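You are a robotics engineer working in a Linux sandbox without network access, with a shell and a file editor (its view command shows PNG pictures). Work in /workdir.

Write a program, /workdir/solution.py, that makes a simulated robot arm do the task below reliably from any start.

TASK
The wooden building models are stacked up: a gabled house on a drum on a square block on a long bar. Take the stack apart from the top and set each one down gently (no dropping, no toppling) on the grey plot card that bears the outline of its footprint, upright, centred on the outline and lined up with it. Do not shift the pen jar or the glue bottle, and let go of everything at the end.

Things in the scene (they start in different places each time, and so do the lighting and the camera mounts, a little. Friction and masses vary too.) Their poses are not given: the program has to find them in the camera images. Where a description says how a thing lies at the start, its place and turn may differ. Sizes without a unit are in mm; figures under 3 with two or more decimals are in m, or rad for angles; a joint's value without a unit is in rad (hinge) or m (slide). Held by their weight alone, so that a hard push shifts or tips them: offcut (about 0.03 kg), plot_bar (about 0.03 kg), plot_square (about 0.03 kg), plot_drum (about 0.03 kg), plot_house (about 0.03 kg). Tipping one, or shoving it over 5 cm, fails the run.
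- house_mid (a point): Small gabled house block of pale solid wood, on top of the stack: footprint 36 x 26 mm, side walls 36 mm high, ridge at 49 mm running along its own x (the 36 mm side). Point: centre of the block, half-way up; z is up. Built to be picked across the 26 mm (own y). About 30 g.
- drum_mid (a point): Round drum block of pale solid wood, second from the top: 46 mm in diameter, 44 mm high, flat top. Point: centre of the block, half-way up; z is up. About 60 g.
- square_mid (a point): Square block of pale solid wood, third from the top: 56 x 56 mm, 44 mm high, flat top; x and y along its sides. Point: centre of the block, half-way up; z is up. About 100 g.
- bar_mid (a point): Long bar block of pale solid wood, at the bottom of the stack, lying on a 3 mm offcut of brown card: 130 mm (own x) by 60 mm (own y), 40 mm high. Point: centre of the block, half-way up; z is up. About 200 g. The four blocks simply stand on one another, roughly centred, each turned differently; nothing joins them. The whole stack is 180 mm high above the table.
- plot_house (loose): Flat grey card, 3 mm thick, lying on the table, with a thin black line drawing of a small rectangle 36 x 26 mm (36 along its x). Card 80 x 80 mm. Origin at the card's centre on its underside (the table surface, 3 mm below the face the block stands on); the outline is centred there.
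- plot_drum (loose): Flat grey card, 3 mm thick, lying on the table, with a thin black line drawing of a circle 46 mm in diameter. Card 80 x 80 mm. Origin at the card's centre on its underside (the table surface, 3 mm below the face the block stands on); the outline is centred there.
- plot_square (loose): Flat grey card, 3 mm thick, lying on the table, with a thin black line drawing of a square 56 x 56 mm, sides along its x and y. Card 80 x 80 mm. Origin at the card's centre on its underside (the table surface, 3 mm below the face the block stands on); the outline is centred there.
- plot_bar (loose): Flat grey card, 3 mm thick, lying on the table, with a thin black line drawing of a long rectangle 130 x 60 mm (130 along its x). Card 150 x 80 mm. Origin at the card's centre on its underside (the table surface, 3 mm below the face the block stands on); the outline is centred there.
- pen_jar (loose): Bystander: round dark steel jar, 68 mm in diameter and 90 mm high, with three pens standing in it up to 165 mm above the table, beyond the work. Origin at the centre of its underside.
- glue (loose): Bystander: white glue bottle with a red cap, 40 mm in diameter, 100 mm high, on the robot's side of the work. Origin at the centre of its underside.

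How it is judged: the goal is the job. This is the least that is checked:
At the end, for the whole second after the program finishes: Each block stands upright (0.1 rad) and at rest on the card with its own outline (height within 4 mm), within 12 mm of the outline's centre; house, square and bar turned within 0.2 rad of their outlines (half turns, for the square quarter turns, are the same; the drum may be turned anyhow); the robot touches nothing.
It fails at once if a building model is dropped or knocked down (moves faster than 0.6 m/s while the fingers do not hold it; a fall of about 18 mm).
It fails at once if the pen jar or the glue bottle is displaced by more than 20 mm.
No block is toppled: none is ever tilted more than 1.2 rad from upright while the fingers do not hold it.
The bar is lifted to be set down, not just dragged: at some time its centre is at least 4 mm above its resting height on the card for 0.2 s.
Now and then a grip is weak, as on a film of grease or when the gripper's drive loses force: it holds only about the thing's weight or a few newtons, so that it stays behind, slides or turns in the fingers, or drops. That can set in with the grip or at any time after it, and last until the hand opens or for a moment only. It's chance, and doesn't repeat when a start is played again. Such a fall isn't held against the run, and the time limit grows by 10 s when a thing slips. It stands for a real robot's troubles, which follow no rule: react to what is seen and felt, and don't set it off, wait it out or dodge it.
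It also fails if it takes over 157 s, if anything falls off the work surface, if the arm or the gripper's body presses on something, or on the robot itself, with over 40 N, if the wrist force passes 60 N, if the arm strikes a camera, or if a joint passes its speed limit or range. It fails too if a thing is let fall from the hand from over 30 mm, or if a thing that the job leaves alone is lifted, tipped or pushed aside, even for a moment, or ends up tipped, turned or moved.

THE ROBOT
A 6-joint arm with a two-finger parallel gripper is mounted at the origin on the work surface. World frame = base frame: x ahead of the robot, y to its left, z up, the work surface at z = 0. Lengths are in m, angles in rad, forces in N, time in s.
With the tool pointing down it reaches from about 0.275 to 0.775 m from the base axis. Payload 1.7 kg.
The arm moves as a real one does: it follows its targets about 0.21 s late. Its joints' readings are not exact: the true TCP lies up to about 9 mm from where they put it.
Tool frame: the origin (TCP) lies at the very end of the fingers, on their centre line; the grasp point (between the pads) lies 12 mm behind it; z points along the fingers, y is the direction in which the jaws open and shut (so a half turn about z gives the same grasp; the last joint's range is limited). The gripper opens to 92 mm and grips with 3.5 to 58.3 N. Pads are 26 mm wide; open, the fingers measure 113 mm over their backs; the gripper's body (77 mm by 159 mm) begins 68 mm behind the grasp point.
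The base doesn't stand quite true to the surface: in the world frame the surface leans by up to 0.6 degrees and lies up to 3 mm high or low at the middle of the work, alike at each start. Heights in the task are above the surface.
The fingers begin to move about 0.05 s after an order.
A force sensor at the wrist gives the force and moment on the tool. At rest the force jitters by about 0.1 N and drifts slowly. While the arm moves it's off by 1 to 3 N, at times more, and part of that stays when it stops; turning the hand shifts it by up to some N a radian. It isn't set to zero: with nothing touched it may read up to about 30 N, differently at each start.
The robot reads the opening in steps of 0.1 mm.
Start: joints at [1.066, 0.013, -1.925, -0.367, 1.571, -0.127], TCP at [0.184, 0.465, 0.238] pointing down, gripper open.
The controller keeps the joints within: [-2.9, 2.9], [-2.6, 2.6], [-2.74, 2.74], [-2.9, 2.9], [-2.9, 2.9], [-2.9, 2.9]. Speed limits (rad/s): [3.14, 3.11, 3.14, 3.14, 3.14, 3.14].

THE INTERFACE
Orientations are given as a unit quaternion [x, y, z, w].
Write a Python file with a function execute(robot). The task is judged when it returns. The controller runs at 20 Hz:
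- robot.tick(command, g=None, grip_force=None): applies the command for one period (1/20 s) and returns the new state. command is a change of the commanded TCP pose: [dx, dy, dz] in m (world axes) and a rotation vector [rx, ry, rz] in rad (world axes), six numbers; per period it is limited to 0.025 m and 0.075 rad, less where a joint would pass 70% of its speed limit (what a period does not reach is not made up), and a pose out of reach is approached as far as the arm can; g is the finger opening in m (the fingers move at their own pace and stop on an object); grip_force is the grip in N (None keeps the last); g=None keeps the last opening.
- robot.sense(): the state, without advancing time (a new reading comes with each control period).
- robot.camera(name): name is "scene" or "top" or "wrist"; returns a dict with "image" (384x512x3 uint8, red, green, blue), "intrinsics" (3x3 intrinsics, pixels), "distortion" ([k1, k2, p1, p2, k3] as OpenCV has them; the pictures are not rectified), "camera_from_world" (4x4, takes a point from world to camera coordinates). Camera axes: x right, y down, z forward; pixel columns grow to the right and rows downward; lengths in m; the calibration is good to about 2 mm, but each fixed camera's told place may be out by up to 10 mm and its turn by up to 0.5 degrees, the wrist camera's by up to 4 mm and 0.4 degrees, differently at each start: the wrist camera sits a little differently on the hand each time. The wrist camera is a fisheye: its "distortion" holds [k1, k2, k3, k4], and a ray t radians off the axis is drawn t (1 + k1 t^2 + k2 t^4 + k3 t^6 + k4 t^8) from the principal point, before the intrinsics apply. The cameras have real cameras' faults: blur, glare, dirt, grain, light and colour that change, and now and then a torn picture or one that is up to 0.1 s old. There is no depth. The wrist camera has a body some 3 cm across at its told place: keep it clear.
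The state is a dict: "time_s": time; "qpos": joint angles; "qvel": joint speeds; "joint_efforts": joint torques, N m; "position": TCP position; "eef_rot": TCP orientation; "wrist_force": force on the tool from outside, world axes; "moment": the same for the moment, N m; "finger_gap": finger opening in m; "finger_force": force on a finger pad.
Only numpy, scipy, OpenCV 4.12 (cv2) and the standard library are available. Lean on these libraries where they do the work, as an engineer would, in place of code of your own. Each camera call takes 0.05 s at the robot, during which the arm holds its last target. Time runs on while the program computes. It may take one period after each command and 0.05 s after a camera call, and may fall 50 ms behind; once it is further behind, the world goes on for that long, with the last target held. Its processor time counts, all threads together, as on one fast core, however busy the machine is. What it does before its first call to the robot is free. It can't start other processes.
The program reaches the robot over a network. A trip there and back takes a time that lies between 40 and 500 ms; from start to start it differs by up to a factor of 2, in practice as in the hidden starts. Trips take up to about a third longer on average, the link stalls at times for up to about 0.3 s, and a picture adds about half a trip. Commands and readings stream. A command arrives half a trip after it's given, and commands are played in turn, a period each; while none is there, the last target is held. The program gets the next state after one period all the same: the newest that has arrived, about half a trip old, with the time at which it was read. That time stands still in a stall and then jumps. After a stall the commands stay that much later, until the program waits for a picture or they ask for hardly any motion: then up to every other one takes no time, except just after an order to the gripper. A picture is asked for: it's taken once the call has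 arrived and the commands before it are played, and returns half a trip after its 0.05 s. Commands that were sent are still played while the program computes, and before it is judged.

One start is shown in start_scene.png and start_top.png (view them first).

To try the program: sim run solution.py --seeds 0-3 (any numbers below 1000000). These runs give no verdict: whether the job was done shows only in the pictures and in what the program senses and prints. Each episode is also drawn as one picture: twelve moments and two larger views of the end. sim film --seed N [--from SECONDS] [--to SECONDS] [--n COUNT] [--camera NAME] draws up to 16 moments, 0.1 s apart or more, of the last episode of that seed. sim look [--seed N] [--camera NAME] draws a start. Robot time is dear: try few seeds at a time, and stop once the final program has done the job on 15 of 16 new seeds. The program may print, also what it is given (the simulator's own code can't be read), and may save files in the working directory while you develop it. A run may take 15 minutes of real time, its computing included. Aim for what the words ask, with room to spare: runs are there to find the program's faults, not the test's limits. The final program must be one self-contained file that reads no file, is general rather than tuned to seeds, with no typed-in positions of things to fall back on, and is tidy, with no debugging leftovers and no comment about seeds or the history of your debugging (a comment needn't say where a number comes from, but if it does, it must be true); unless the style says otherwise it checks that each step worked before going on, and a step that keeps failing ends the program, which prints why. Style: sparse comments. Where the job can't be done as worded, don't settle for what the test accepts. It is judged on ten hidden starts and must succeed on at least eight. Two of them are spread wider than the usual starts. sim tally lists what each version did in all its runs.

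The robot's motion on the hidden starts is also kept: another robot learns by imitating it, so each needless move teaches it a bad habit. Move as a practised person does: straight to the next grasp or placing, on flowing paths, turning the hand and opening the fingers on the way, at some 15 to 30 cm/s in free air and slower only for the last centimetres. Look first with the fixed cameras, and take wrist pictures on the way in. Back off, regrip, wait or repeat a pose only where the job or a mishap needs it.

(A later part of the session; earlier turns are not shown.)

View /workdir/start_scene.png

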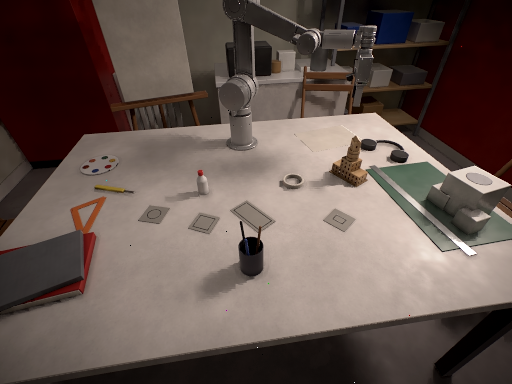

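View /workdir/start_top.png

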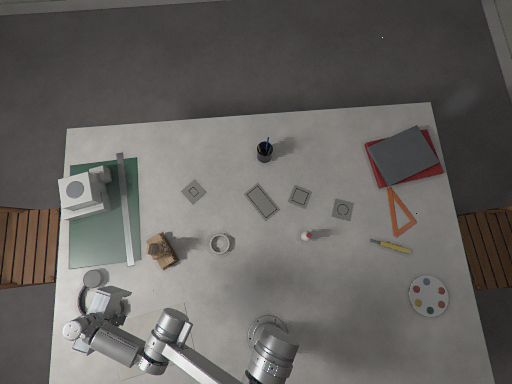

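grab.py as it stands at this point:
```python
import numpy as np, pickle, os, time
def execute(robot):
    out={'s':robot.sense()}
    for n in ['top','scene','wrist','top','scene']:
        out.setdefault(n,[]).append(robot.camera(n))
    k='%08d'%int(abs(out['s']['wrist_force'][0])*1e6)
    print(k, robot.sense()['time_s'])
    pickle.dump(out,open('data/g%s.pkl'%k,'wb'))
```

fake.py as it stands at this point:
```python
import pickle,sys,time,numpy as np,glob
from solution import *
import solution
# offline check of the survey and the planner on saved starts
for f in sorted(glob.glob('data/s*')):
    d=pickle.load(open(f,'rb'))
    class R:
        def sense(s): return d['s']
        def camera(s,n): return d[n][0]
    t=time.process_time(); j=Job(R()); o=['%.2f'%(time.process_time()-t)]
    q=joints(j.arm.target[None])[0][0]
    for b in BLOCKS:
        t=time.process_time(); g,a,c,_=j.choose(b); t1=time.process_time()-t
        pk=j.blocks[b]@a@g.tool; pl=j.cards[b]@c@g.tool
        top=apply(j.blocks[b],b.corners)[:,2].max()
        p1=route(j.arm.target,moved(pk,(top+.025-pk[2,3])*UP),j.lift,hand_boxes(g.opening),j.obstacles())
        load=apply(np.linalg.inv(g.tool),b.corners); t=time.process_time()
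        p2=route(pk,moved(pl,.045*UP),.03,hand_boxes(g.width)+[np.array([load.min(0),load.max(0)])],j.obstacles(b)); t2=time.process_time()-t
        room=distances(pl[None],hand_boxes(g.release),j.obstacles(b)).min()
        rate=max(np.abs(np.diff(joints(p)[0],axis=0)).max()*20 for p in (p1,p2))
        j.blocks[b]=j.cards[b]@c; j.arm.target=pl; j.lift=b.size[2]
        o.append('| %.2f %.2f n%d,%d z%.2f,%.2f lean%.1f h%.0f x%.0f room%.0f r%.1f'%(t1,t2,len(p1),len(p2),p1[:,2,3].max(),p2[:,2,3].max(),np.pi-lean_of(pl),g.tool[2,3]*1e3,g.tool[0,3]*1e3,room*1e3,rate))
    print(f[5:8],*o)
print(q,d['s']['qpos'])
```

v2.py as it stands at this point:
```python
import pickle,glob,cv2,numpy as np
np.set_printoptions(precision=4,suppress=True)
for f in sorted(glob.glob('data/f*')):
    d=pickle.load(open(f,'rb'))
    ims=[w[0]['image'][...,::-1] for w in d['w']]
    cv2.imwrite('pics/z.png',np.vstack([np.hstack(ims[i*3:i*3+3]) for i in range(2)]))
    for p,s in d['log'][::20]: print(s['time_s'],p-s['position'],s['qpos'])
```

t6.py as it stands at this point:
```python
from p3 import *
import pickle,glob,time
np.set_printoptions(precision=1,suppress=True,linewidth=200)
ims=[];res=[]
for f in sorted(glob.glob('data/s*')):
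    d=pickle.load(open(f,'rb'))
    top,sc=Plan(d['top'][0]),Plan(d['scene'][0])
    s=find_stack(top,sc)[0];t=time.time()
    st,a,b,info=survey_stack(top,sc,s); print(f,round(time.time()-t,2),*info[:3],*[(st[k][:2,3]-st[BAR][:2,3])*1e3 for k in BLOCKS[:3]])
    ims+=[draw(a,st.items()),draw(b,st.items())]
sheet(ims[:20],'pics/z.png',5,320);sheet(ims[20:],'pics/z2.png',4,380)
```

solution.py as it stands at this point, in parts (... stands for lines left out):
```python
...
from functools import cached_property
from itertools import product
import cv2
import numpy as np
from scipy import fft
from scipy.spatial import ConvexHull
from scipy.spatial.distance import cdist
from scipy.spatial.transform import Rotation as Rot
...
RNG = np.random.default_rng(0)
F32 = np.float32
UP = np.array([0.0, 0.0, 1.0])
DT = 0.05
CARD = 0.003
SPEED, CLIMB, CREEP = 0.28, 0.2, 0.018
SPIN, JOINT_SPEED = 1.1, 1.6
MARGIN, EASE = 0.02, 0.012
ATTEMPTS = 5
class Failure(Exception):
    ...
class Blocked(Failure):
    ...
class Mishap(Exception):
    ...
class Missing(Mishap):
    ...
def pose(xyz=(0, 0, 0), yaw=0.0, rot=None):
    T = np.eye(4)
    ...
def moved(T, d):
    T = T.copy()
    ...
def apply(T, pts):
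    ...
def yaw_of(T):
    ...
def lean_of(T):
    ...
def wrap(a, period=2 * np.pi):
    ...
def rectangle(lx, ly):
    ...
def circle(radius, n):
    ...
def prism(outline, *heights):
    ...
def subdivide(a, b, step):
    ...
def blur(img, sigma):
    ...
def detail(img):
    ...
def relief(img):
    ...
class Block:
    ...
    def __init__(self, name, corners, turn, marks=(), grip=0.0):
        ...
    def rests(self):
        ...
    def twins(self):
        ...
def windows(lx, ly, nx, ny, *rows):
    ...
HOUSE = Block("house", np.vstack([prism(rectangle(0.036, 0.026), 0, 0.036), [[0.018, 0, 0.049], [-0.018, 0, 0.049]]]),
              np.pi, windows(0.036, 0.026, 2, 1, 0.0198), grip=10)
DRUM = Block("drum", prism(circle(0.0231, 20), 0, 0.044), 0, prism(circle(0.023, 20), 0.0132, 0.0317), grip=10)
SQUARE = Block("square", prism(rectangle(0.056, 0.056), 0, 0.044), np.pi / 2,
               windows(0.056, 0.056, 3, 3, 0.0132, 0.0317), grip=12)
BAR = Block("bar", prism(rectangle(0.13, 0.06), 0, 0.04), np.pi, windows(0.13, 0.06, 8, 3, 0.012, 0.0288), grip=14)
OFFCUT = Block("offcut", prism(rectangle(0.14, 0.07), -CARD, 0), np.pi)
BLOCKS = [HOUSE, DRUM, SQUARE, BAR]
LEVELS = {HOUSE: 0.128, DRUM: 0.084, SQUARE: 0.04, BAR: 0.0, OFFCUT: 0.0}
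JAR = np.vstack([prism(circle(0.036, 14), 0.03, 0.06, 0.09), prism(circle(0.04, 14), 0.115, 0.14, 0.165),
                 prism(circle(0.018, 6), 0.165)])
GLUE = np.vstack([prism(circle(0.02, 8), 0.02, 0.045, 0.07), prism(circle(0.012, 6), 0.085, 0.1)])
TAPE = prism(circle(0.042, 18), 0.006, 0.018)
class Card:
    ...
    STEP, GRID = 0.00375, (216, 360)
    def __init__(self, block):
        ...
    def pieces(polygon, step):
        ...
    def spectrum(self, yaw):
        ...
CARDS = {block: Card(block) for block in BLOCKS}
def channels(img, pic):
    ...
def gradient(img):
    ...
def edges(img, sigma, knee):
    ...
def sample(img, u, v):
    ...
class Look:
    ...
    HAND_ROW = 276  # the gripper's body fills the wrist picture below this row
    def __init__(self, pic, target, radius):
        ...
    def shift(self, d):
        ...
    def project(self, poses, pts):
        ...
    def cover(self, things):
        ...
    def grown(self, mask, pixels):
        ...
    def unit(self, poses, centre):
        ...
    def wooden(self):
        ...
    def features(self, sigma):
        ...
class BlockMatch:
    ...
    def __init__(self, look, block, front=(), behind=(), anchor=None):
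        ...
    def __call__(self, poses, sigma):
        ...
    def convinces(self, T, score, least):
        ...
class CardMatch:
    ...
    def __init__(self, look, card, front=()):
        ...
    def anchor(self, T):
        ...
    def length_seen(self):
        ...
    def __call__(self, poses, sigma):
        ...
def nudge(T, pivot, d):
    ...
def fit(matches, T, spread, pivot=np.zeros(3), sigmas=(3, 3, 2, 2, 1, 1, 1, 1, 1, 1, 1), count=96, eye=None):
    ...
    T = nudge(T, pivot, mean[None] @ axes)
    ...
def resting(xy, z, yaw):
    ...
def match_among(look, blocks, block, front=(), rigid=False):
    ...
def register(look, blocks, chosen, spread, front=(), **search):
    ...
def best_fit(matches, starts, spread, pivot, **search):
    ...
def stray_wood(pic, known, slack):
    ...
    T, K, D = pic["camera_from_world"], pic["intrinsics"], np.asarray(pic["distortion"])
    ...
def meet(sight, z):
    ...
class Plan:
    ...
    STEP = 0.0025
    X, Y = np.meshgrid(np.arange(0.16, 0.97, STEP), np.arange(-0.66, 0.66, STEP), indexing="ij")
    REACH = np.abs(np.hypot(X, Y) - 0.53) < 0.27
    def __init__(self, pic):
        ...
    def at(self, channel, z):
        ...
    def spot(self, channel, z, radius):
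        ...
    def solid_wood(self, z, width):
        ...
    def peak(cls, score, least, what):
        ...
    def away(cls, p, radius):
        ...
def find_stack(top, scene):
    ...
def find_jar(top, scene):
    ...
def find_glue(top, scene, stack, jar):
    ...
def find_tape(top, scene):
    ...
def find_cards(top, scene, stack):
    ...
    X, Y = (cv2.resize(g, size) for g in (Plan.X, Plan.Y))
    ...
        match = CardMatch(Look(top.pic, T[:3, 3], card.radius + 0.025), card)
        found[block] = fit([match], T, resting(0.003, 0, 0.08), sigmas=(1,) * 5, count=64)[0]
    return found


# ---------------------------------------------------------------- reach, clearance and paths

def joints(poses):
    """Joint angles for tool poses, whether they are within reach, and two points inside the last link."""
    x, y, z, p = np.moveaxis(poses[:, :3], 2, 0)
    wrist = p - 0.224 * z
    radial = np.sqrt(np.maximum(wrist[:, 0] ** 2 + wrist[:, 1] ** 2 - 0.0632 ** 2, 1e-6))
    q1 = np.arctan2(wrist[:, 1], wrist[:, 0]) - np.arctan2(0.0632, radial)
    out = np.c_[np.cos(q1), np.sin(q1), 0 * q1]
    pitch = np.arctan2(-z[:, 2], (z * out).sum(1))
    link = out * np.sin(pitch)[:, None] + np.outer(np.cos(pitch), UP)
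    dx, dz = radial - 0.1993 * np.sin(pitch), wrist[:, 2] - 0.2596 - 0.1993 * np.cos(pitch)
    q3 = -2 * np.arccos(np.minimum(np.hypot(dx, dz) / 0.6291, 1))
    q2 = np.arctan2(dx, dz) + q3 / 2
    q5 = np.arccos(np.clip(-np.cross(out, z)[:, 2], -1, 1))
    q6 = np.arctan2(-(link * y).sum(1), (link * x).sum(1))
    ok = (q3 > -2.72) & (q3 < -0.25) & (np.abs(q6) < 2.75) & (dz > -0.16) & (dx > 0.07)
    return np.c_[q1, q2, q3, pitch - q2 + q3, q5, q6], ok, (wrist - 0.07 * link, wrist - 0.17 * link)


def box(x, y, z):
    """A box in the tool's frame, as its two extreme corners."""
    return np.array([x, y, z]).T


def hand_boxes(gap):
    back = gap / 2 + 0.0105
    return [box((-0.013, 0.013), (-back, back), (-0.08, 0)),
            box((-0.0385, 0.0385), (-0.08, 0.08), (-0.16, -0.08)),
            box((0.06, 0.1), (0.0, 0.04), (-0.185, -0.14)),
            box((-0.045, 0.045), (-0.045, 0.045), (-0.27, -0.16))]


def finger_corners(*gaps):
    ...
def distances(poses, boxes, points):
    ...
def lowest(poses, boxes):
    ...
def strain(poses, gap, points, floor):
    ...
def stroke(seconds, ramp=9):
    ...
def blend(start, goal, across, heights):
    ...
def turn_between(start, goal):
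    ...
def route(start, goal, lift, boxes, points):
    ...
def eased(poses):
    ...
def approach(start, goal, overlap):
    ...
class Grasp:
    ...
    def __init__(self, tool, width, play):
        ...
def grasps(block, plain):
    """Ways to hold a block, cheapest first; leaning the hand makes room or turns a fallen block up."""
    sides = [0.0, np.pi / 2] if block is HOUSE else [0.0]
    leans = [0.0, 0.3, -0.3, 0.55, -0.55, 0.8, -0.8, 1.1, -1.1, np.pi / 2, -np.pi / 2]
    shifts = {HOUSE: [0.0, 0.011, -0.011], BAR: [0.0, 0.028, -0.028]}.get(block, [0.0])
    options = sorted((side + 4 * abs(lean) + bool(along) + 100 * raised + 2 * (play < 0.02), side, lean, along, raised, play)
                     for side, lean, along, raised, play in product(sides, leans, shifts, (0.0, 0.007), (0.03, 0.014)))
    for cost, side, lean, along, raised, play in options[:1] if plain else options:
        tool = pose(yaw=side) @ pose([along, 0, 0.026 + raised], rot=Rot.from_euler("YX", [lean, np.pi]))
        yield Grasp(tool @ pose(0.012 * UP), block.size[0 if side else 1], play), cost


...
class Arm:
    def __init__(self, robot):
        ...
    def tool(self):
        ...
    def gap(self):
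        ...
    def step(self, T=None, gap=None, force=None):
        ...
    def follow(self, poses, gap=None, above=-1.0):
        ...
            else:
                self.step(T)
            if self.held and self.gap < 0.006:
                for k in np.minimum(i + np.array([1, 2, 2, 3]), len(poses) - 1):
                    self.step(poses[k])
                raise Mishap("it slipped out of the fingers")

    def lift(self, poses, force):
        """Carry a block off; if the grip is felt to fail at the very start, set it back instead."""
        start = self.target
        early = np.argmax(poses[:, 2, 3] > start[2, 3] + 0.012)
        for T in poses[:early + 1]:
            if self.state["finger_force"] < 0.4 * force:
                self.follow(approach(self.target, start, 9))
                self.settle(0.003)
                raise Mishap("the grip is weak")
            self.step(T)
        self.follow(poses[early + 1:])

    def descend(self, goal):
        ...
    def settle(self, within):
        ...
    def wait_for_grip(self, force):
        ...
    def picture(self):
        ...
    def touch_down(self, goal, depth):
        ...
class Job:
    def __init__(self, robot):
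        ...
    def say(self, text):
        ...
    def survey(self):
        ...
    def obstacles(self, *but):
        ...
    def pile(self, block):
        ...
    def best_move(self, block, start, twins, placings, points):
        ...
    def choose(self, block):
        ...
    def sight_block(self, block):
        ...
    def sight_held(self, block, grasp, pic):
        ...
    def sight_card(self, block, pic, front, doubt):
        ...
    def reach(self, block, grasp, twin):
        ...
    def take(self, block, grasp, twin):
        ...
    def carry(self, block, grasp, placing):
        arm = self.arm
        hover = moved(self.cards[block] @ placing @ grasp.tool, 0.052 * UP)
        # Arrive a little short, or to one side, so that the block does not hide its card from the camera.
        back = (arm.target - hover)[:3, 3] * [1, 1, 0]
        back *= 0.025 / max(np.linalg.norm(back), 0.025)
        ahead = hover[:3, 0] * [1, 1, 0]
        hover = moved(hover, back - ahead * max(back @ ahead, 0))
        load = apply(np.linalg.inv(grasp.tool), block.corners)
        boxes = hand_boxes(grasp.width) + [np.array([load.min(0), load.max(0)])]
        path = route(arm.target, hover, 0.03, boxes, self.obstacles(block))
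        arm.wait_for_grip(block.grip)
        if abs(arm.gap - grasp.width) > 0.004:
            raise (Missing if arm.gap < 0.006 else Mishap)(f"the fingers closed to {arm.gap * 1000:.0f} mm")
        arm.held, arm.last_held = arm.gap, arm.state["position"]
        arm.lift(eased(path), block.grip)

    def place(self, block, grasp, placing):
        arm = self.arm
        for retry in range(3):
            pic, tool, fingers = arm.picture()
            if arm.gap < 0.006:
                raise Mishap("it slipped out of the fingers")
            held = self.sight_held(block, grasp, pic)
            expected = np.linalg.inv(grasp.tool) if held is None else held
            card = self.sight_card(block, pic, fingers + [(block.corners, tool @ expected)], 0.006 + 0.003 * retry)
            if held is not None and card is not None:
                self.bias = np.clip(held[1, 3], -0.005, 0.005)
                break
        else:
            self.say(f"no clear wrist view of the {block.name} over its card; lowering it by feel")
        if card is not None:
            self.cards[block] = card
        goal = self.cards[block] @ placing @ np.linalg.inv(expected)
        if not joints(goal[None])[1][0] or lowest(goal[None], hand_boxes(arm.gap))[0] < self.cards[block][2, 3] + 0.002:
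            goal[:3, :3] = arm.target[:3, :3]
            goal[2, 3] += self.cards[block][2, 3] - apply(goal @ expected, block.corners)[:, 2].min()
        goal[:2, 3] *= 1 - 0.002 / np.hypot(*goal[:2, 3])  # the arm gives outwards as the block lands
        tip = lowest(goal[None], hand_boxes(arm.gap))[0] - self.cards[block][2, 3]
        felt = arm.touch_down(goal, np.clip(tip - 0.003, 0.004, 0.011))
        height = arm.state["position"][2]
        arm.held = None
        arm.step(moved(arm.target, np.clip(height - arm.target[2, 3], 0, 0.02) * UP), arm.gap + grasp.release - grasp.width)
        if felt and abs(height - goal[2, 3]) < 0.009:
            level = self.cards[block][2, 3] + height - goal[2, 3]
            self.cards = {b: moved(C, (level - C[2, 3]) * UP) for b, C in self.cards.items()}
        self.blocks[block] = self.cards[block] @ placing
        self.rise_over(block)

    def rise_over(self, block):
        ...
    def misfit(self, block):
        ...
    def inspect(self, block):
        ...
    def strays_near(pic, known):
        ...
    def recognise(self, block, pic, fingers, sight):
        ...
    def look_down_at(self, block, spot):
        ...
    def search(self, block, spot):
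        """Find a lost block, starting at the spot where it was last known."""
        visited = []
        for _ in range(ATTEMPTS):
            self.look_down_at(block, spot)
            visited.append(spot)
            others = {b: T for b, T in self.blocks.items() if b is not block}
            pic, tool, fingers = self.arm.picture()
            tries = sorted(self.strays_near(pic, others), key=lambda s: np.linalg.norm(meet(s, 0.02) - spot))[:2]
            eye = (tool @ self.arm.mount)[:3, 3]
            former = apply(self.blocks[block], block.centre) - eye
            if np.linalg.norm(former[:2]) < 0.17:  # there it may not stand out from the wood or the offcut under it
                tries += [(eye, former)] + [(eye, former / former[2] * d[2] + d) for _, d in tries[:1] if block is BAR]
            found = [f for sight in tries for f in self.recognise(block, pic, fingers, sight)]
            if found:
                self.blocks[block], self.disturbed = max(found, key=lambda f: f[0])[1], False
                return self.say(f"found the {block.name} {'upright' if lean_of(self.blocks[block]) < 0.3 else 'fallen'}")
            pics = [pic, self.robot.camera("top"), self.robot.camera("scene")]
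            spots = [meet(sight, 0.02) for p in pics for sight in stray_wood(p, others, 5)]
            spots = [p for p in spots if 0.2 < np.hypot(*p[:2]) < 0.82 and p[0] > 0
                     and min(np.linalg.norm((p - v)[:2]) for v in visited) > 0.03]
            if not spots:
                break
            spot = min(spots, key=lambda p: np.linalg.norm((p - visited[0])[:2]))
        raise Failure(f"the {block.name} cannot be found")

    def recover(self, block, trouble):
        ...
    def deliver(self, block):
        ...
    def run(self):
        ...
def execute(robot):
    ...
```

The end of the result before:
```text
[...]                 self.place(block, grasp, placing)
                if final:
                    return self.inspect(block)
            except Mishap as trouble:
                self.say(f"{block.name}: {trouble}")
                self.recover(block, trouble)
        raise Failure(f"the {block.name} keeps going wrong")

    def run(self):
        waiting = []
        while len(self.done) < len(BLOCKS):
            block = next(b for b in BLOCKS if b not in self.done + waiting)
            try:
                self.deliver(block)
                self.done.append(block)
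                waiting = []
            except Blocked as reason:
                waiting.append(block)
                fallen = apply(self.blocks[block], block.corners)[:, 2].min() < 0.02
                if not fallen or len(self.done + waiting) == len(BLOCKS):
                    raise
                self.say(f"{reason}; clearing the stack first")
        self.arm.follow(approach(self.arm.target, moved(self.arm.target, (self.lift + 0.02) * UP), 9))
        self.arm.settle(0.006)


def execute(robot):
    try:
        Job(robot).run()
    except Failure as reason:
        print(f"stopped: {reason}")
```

```bash
cd /workdir; python3 - <<'E'
s=open('solution.py').read()
s=s.replace("def lift(self, poses, force)","def carry_off(self, poses, force)").replace("arm.lift(eased","arm.carry_off(eased")
s=s.replace('''    options = sorted((side + 4 * abs(lean) + bool(along) + 100 * raised + 2 * (play < 0.02), side, lean, along, raised, play)
                     for side, lean, along, raised, play in product(sides, leans, shifts, (0.0, 0.007), (0.03, 0.014)))
    for cost, side, lean, along, raised, play in options[:1] if plain else options:
''','''    options = list(product(sides, leans, shifts, (0.0, 0.007), (0.03, 0.014)))
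    costs = [side + 4 * abs(lean) + bool(along) + 100 * raised + 2 * (play < 0.02)
             for side, lean, along, raised, play in options]
    for cost, (side, lean, along, raised, play) in sorted(zip(costs, options))[:1 if plain else None]:
''')
s=s.replace('''        arm.step(moved(arm.target, np.clip(height - arm.target[2, 3], 0, 0.02) * UP), arm.gap + grasp.release - grasp.width)
''','''        overshoot = np.clip(height - arm.target[2, 3], 0, 0.02)
        arm.step(moved(arm.target, overshoot * UP), arm.gap + grasp.release - grasp.width)
''')
s=s.replace('''                return self.say(f"found the {block.name} {'upright' if lean_of(self.blocks[block]) < 0.3 else 'fallen'}")''','''                how = "upright" if lean_of(self.blocks[block]) < 0.3 else "fallen"
                return self.say(f"found the {block.name} {how}")''')
s=s.replace('''def joints(poses):
    """Joint angles for tool poses, whether they are within reach, and two points inside the last link."""
''','''def joints(poses):
    """Joint angles for tool poses, whether they are within reach, and two points inside the last link.

    The lengths are fitted to the arm's own readings; upper arm and forearm are taken as equal.
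    """
''')
s=s.replace('''def hand_boxes(gap):
''','''def hand_boxes(gap):
    """Fingers, gripper body, camera and wrist."""
''')
open('solution.py','w').write(s)
E
cat > grab.py <<'E'
import pickle
def execute(robot):
    out={'s':robot.sense()}
    for n in ['top','scene','wrist']: out[n]=[robot.camera(n)]
    k='%08d'%int(abs(out['s']['wrist_force'][0])*1e6); print(k)
    pickle.dump(out,open('data/t%s.pkl'%k,'wb'))
E
sim run grab.py --seeds 100-135 | grep -v peaks | paste - - - | awk '/seed/{print $2,$NF}' | tr -d : | while read n k; do mv data/t$k.pkl data/s$n.pkl; done; sed -i "s#data/s\*#data/s1??.pkl#; s/f\[5:8\]/f[5:9]/" fake.py; python3 fake.py | sed 's/lean0.0 h14 x0//g' | cut -c1-230
cat > t16.py <<'E'
from solution import *
import pickle,glob,p2
ims=[];im2=[]
for f in sorted(glob.glob('data/s1??.pkl')):
    d=pickle.load(open(f,'rb'))
    class R:
        def sense(s): return d['s']
        def camera(s,n): return d[n][0]
    j=Job(R()); p=Plan(d['top'][0]); im=cv2.undistort(p.pic['image'],p.pic['intrinsics'],np.asarray(p.pic['distortion']))[...,::-1]
    im=cv2.resize(im,None,fx=2,fy=2)
    def dots(P,c):
        q=(p.P@np.c_[P,np.ones(len(P))].T); 
        for u,v in (q[:2]/q[2]).T: cv2.circle(im,(int(u*2+1),int(v*2+1)),1,c,-1)
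    dots(j.bystanders[::2],(0,0,255))
    for b,c in zip(BLOCKS,[(255,0,0),(0,160,0),(255,0,255),(0,255,255)]): dots(apply(j.cards[b],CARDS[b].line[::2]),c)
    dots(apply(j.blocks[BAR],BAR.corners),(0,255,0))
    ims.append(cv2.resize(im[230:590,210:800],(400,244),interpolation=cv2.INTER_AREA))
    L=Look(d['scene'][0],j.blocks[BAR][:3,3]+.08*UP,.13); L.shift(register(L,j.blocks,BLOCKS,resting(.012,0,0))); im2.append(p2.draw(L,j.blocks.items()))
cv2.imwrite('pics/z.png',np.vstack([np.hstack(ims[i:i+4]) for i in range(0,36,4)])); p2.sheet(im2,'pics/z2.png',6,280)
E
python3 t16.py
```

View /workdir/pics/z.png

View /workdir/pics/z2.png

```text
s100 0.95 | 0.01 0.01 n64,40 z0.24,0.18  room75 r1.3 | 0.01 0.01 n28,45 z0.16,0.14  room106 r0.7 | 0.01 0.01 n46,27 z0.11,0.09  room75 r0.6 | 0.01 0.04 n29,53 z0.07,0.08  room72 r1.4
s101 0.80 | 0.01 0.01 n27,47 z0.24,0.18  room53 r1.0 | 0.01 0.02 n27,54 z0.16,0.14  room71 r1.0 | 0.01 0.01 n54,57 z0.13,0.09  room111 r1.0 | 0.01 0.01 n59,43 z0.07,0.06  room78 r1.0
s102 0.97 | 0.01 0.01 n38,62 z0.24,0.18  room132 r0.8 | 0.01 0.01 n63,34 z0.16,0.14  room88 r0.8 | 0.01 0.01 n35,25 z0.11,0.09  room57 r1.1 | 0.22 0.20 n53,77 z0.07,0.22 lean0.0 h14 x-28 room32 r1.2
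s103 0.89 | 0.01 0.01 n46,40 z0.24,0.18  room110 r0.8 | 0.01 0.01 n41,26 z0.16,0.14  room32 r0.9 | 0.01 0.01 n27,25 z0.11,0.09  room71 r0.8 | 0.01 0.11 n27,34 z0.07,0.15  room60 r0.9
s104 0.83 | 0.01 0.02 n42,49 z0.24,0.18  room22 r0.9 | 0.01 0.01 n49,26 z0.16,0.14  room64 r0.8 | 0.01 0.04 n27,33 z0.11,0.11  room35 r1.1 | 0.29 0.22 n56,92 z0.11,0.22 lean0.0 h14 x28 room26 r0.9
s105 0.78 | 0.01 0.01 n52,27 z0.24,0.18  room35 r1.0 | 0.01 0.01 n35,34 z0.16,0.14  room164 r0.8 | 0.01 0.06 n35,43 z0.11,0.14  room127 r0.8 | 0.01 0.01 n45,39 z0.13,0.06  room47 r0.8
s106 0.89 | 0.01 0.01 n34,48 z0.24,0.18  room89 r1.3 | 0.01 0.01 n49,34 z0.16,0.14  room101 r0.7 | 0.01 0.08 n35,71 z0.11,0.14  room29 r1.1 | 0.01 0.01 n56,27 z0.13,0.06  room97 r0.8
s107 0.78 | 0.01 0.01 n39,56 z0.24,0.18  room74 r0.8 | 0.01 0.01 n57,68 z0.16,0.14  room122 r0.9 | 0.01 0.01 n69,41 z0.13,0.09  room72 r1.1 | 0.00 0.01 n43,32 z0.07,0.06  room39 r1.0
s108 0.89 | 0.01 0.01 n71,37 z0.24,0.18  room126 r0.9 | 0.01 0.01 n38,25 z0.16,0.14  room38 r0.7 | 0.01 0.08 n32,61 z0.11,0.14  room27 r0.9 | 0.01 0.13 n62,50 z0.13,0.15  room70 r0.9
s109 0.81 | 0.01 0.01 n64,40 z0.24,0.18  room92 r1.2 | 0.01 0.01 n30,27 z0.16,0.14  room36 r1.1 | 0.01 0.01 n28,34 z0.11,0.09  room97 r0.9 | 0.01 0.04 n36,48 z0.07,0.08  room30 r0.9
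s110 0.78 | 0.01 0.01 n64,48 z0.24,0.18  room70 r1.2 | 0.01 0.01 n49,37 z0.16,0.14  room53 r0.7 | 0.01 0.02 n38,29 z0.11,0.09  room39 r0.7 | 0.01 0.01 n51,29 z0.07,0.06  room53 r0.9
s111 0.86 | 0.01 0.01 n56,28 z0.24,0.18  room45 r1.1 | 0.01 0.01 n29,51 z0.16,0.14  room166 r1.1 | 0.01 0.01 n52,41 z0.11,0.09  room65 r1.0 | 0.01 0.01 n43,39 z0.07,0.06  room165 r1.1
s112 0.89 | 0.01 0.01 n66,53 z0.24,0.18  room81 r0.8 | 0.01 0.02 n54,56 z0.16,0.14  room99 r0.8 | 0.01 0.01 n56,26 z0.13,0.09  room78 r1.0 | 0.01 0.10 n35,49 z0.07,0.15  room108 r0.9
s113 0.78 | 0.01 0.01 n50,36 z0.24,0.18  room62 r0.7 | 0.01 0.01 n33,26 z0.16,0.14  room102 r0.7 | 0.01 0.01 n33,26 z0.11,0.09  room80 r1.0 | 0.01 0.03 n28,42 z0.07,0.08  room109 r0.8
s114 0.76 | 0.01 0.01 n44,39 z0.24,0.18  room108 r0.6 | 0.01 0.01 n40,47 z0.16,0.14  room47 r0.6 | 0.01 0.01 n48,26 z0.11,0.09  room81 r0.6 | 0.01 0.01 n28,29 z0.07,0.06  room69 r0.5
s115 0.94 | 0.01 0.01 n34,28 z0.24,0.18  room91 r1.2 | 0.01 0.01 n29,57 z0.16,0.14  room43 r0.7 | 0.01 0.10 n58,82 z0.11,0.14  room24 r0.9 | 0.01 0.04 n76,45 z0.13,0.08  room103 r0.8
s116 0.93 | 0.01 0.01 n69,43 z0.24,0.18  room85 r1.5 | 0.01 0.01 n40,23 z0.16,0.14  room36 r1.2 | 0.01 0.01 n24,43 z0.11,0.09  room62 r1.1 | 0.01 0.04 n45,52 z0.07,0.08  room78 r1.4
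s117 0.94 | 0.01 0.01 n50,40 z0.24,0.18  room141 r0.7 | 0.01 0.01 n41,26 z0.16,0.14  room91 r0.9 | 0.01 0.01 n26,48 z0.11,0.09  room143 r0.5 | 0.01 0.01 n50,25 z0.07,0.06  room57 r1.4
s118 1.00 | 0.01 0.01 n43,27 z0.24,0.18  room38 r0.8 | 0.01 0.01 n34,27 z0.16,0.14  room76 r0.6 | 0.01 0.01 n28,33 z0.11,0.09  room30 r0.8 | 0.01 0.05 n36,52 z0.07,0.08  room78 r1.3
s119 0.81 | 0.01 0.01 n47,43 z0.24,0.18  room112 r0.6 | 0.01 0.01 n44,44 z0.16,0.14  room193 r0.8 | 0.01 0.01 n45,26 z0.11,0.09  room69 r0.7 | 0.01 0.01 n28,35 z0.07,0.06  room110 r0.9
s120 0.74 | 0.01 0.01 n30,61 z0.24,0.18  room75 r1.5 | 0.01 0.01 n62,37 z0.16,0.14  room59 r0.8 | 0.01 0.01 n38,39 z0.11,0.09  room87 r1.2 | 0.01 0.04 n41,52 z0.07,0.08  room49 r0.6
s121 0.93 | 0.01 0.02 n69,62 z0.24,0.18  room168 r0.8 | 0.01 0.01 n62,27 z0.16,0.14  room77 r0.9 | 0.01 0.01 n29,56 z0.11,0.09  room130 r0.9 | 0.01 0.01 n58,23 z0.07,0.06  room217 r1.2
s122 0.98 | 0.01 0.01 n48,33 z0.24,0.18  room66 r0.9 | 0.01 0.01 n26,41 z0.16,0.14  room101 r0.9 | 0.01 0.01 n42,27 z0.11,0.09  room91 r0.9 | 0.01 0.01 n29,34 z0.07,0.06  room38 r0.9
s123 0.88 | 0.01 0.01 n66,34 z0.24,0.18  room171 r1.2 | 0.01 0.01 n34,60 z0.16,0.14  room113 r0.8 | 0.01 0.01 n61,35 z0.11,0.09  room65 r1.0 | 0.01 0.01 n38,32 z0.07,0.06  room73 r1.0
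s124 0.87 | 0.01 0.01 n62,48 z0.24,0.18  room166 r0.8 | 0.01 0.01 n49,27 z0.16,0.14  room100 r0.7 | 0.01 0.01 n28,27 z0.11,0.09  room58 r1.2 | 0.01 0.04 n28,51 z0.07,0.08  room97 r0.8
s125 0.89 | 0.01 0.01 n39,27 z0.24,0.18  room36 r1.0 | 0.01 0.01 n33,55 z0.16,0.14  room83 r1.2 | 0.01 0.01 n56,31 z0.11,0.09  room97 r1.3 | 0.01 0.04 n34,44 z0.07,0.08  room80 r1.5
s126 0.76 | 0.01 0.01 n52,27 z0.24,0.18  room70 r0.8 | 0.01 0.01 n27,48 z0.16,0.14  room205 r0.8 | 0.01 0.01 n49,44 z0.11,0.09  room152 r0.7 | 0.01 0.01 n46,35 z0.07,0.06  room138 r0.6
s127 0.76 | 0.01 0.01 n53,50 z0.24,0.18  room142 r1.0 | 0.01 0.01 n50,30 z0.16,0.14  room97 r0.8 | 0.01 0.01 n31,39 z0.11,0.09  room54 r0.9 | 0.01 0.01 n40,31 z0.07,0.06  room116 r0.6
s128 0.75 | 0.01 0.01 n66,51 z0.24,0.18  room82 r0.9 | 0.01 0.01 n52,35 z0.16,0.14  room69 r0.6 | 0.01 0.01 n35,33 z0.11,0.09  room86 r0.5 | 0.01 0.01 n40,29 z0.07,0.06  room87 r1.5
s129 0.93 | 0.01 0.01 n53,41 z0.24,0.18  room60 r1.2 | 0.01 0.02 n42,35 z0.16,0.14  room83 r0.9 | 0.01 0.06 n35,30 z0.13,0.14  room59 r1.0 | 0.06 0.01 n32,39 z0.07,0.06 lean0.0 h14 x28 room54 r1.2
s130 0.93 | 0.01 0.01 n50,35 z0.24,0.18  room68 r0.7 | 0.01 0.01 n36,37 z0.16,0.14  room134 r0.9 | 0.01 0.01 n38,33 z0.11,0.09  room94 r0.8 | 0.01 0.07 n35,41 z0.07,0.13  room108 r0.9
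s131 0.71 | 0.01 0.01 n63,40 z0.24,0.18  room124 r0.8 | 0.01 0.01 n41,52 z0.16,0.14  room111 r0.5 | 0.01 0.01 n53,29 z0.11,0.09  room82 r0.6 | 0.01 0.01 n31,26 z0.07,0.06  room73 r1.4
s132 0.70 | 0.01 0.01 n26,27 z0.24,0.18  room67 r1.4 | 0.01 0.02 n26,72 z0.16,0.14  room162 r1.2 | 0.01 0.01 n73,51 z0.13,0.09  room78 r0.8 | 0.01 0.03 n53,42 z0.07,0.08  room53 r0.6
s133 0.82 | 0.01 0.01 n64,33 z0.24,0.18  room89 r1.4 | 0.01 0.01 n35,43 z0.16,0.14  room105 r1.2 | 0.01 0.04 n44,40 z0.11,0.11  room23 r0.9 | 0.01 0.24 n37,72 z0.11,0.22  room191 r0.6
s134 0.94 | 0.24 0.02 n59,35 z0.24,0.18 lean0.0 h14 x-11 room20 r1.1 | 0.01 0.01 n33,47 z0.16,0.14  room52 r1.0 | 0.01 0.01 n48,25 z0.11,0.09  room60 r0.9 | 0.01 0.04 n34,31 z0.07,0.08  room65 r1.1
s135 0.96 | 0.01 0.01 n35,43 z0.24,0.18  room108 r0.8 | 0.01 0.01 n43,23 z0.16,0.14  room41 r0.9 | 0.01 0.02 n24,68 z0.11,0.09  room88 r0.8 | 0.01 0.04 n69,58 z0.07,0.08  room72 r0.7
[ 1.0662817   0.00874122 -1.92584307 -0.3624867   1.57080158 -0.12672059] [ 1.06620105  0.01329648 -1.92600383 -0.36720272  1.57080147 -0.12680124]
```

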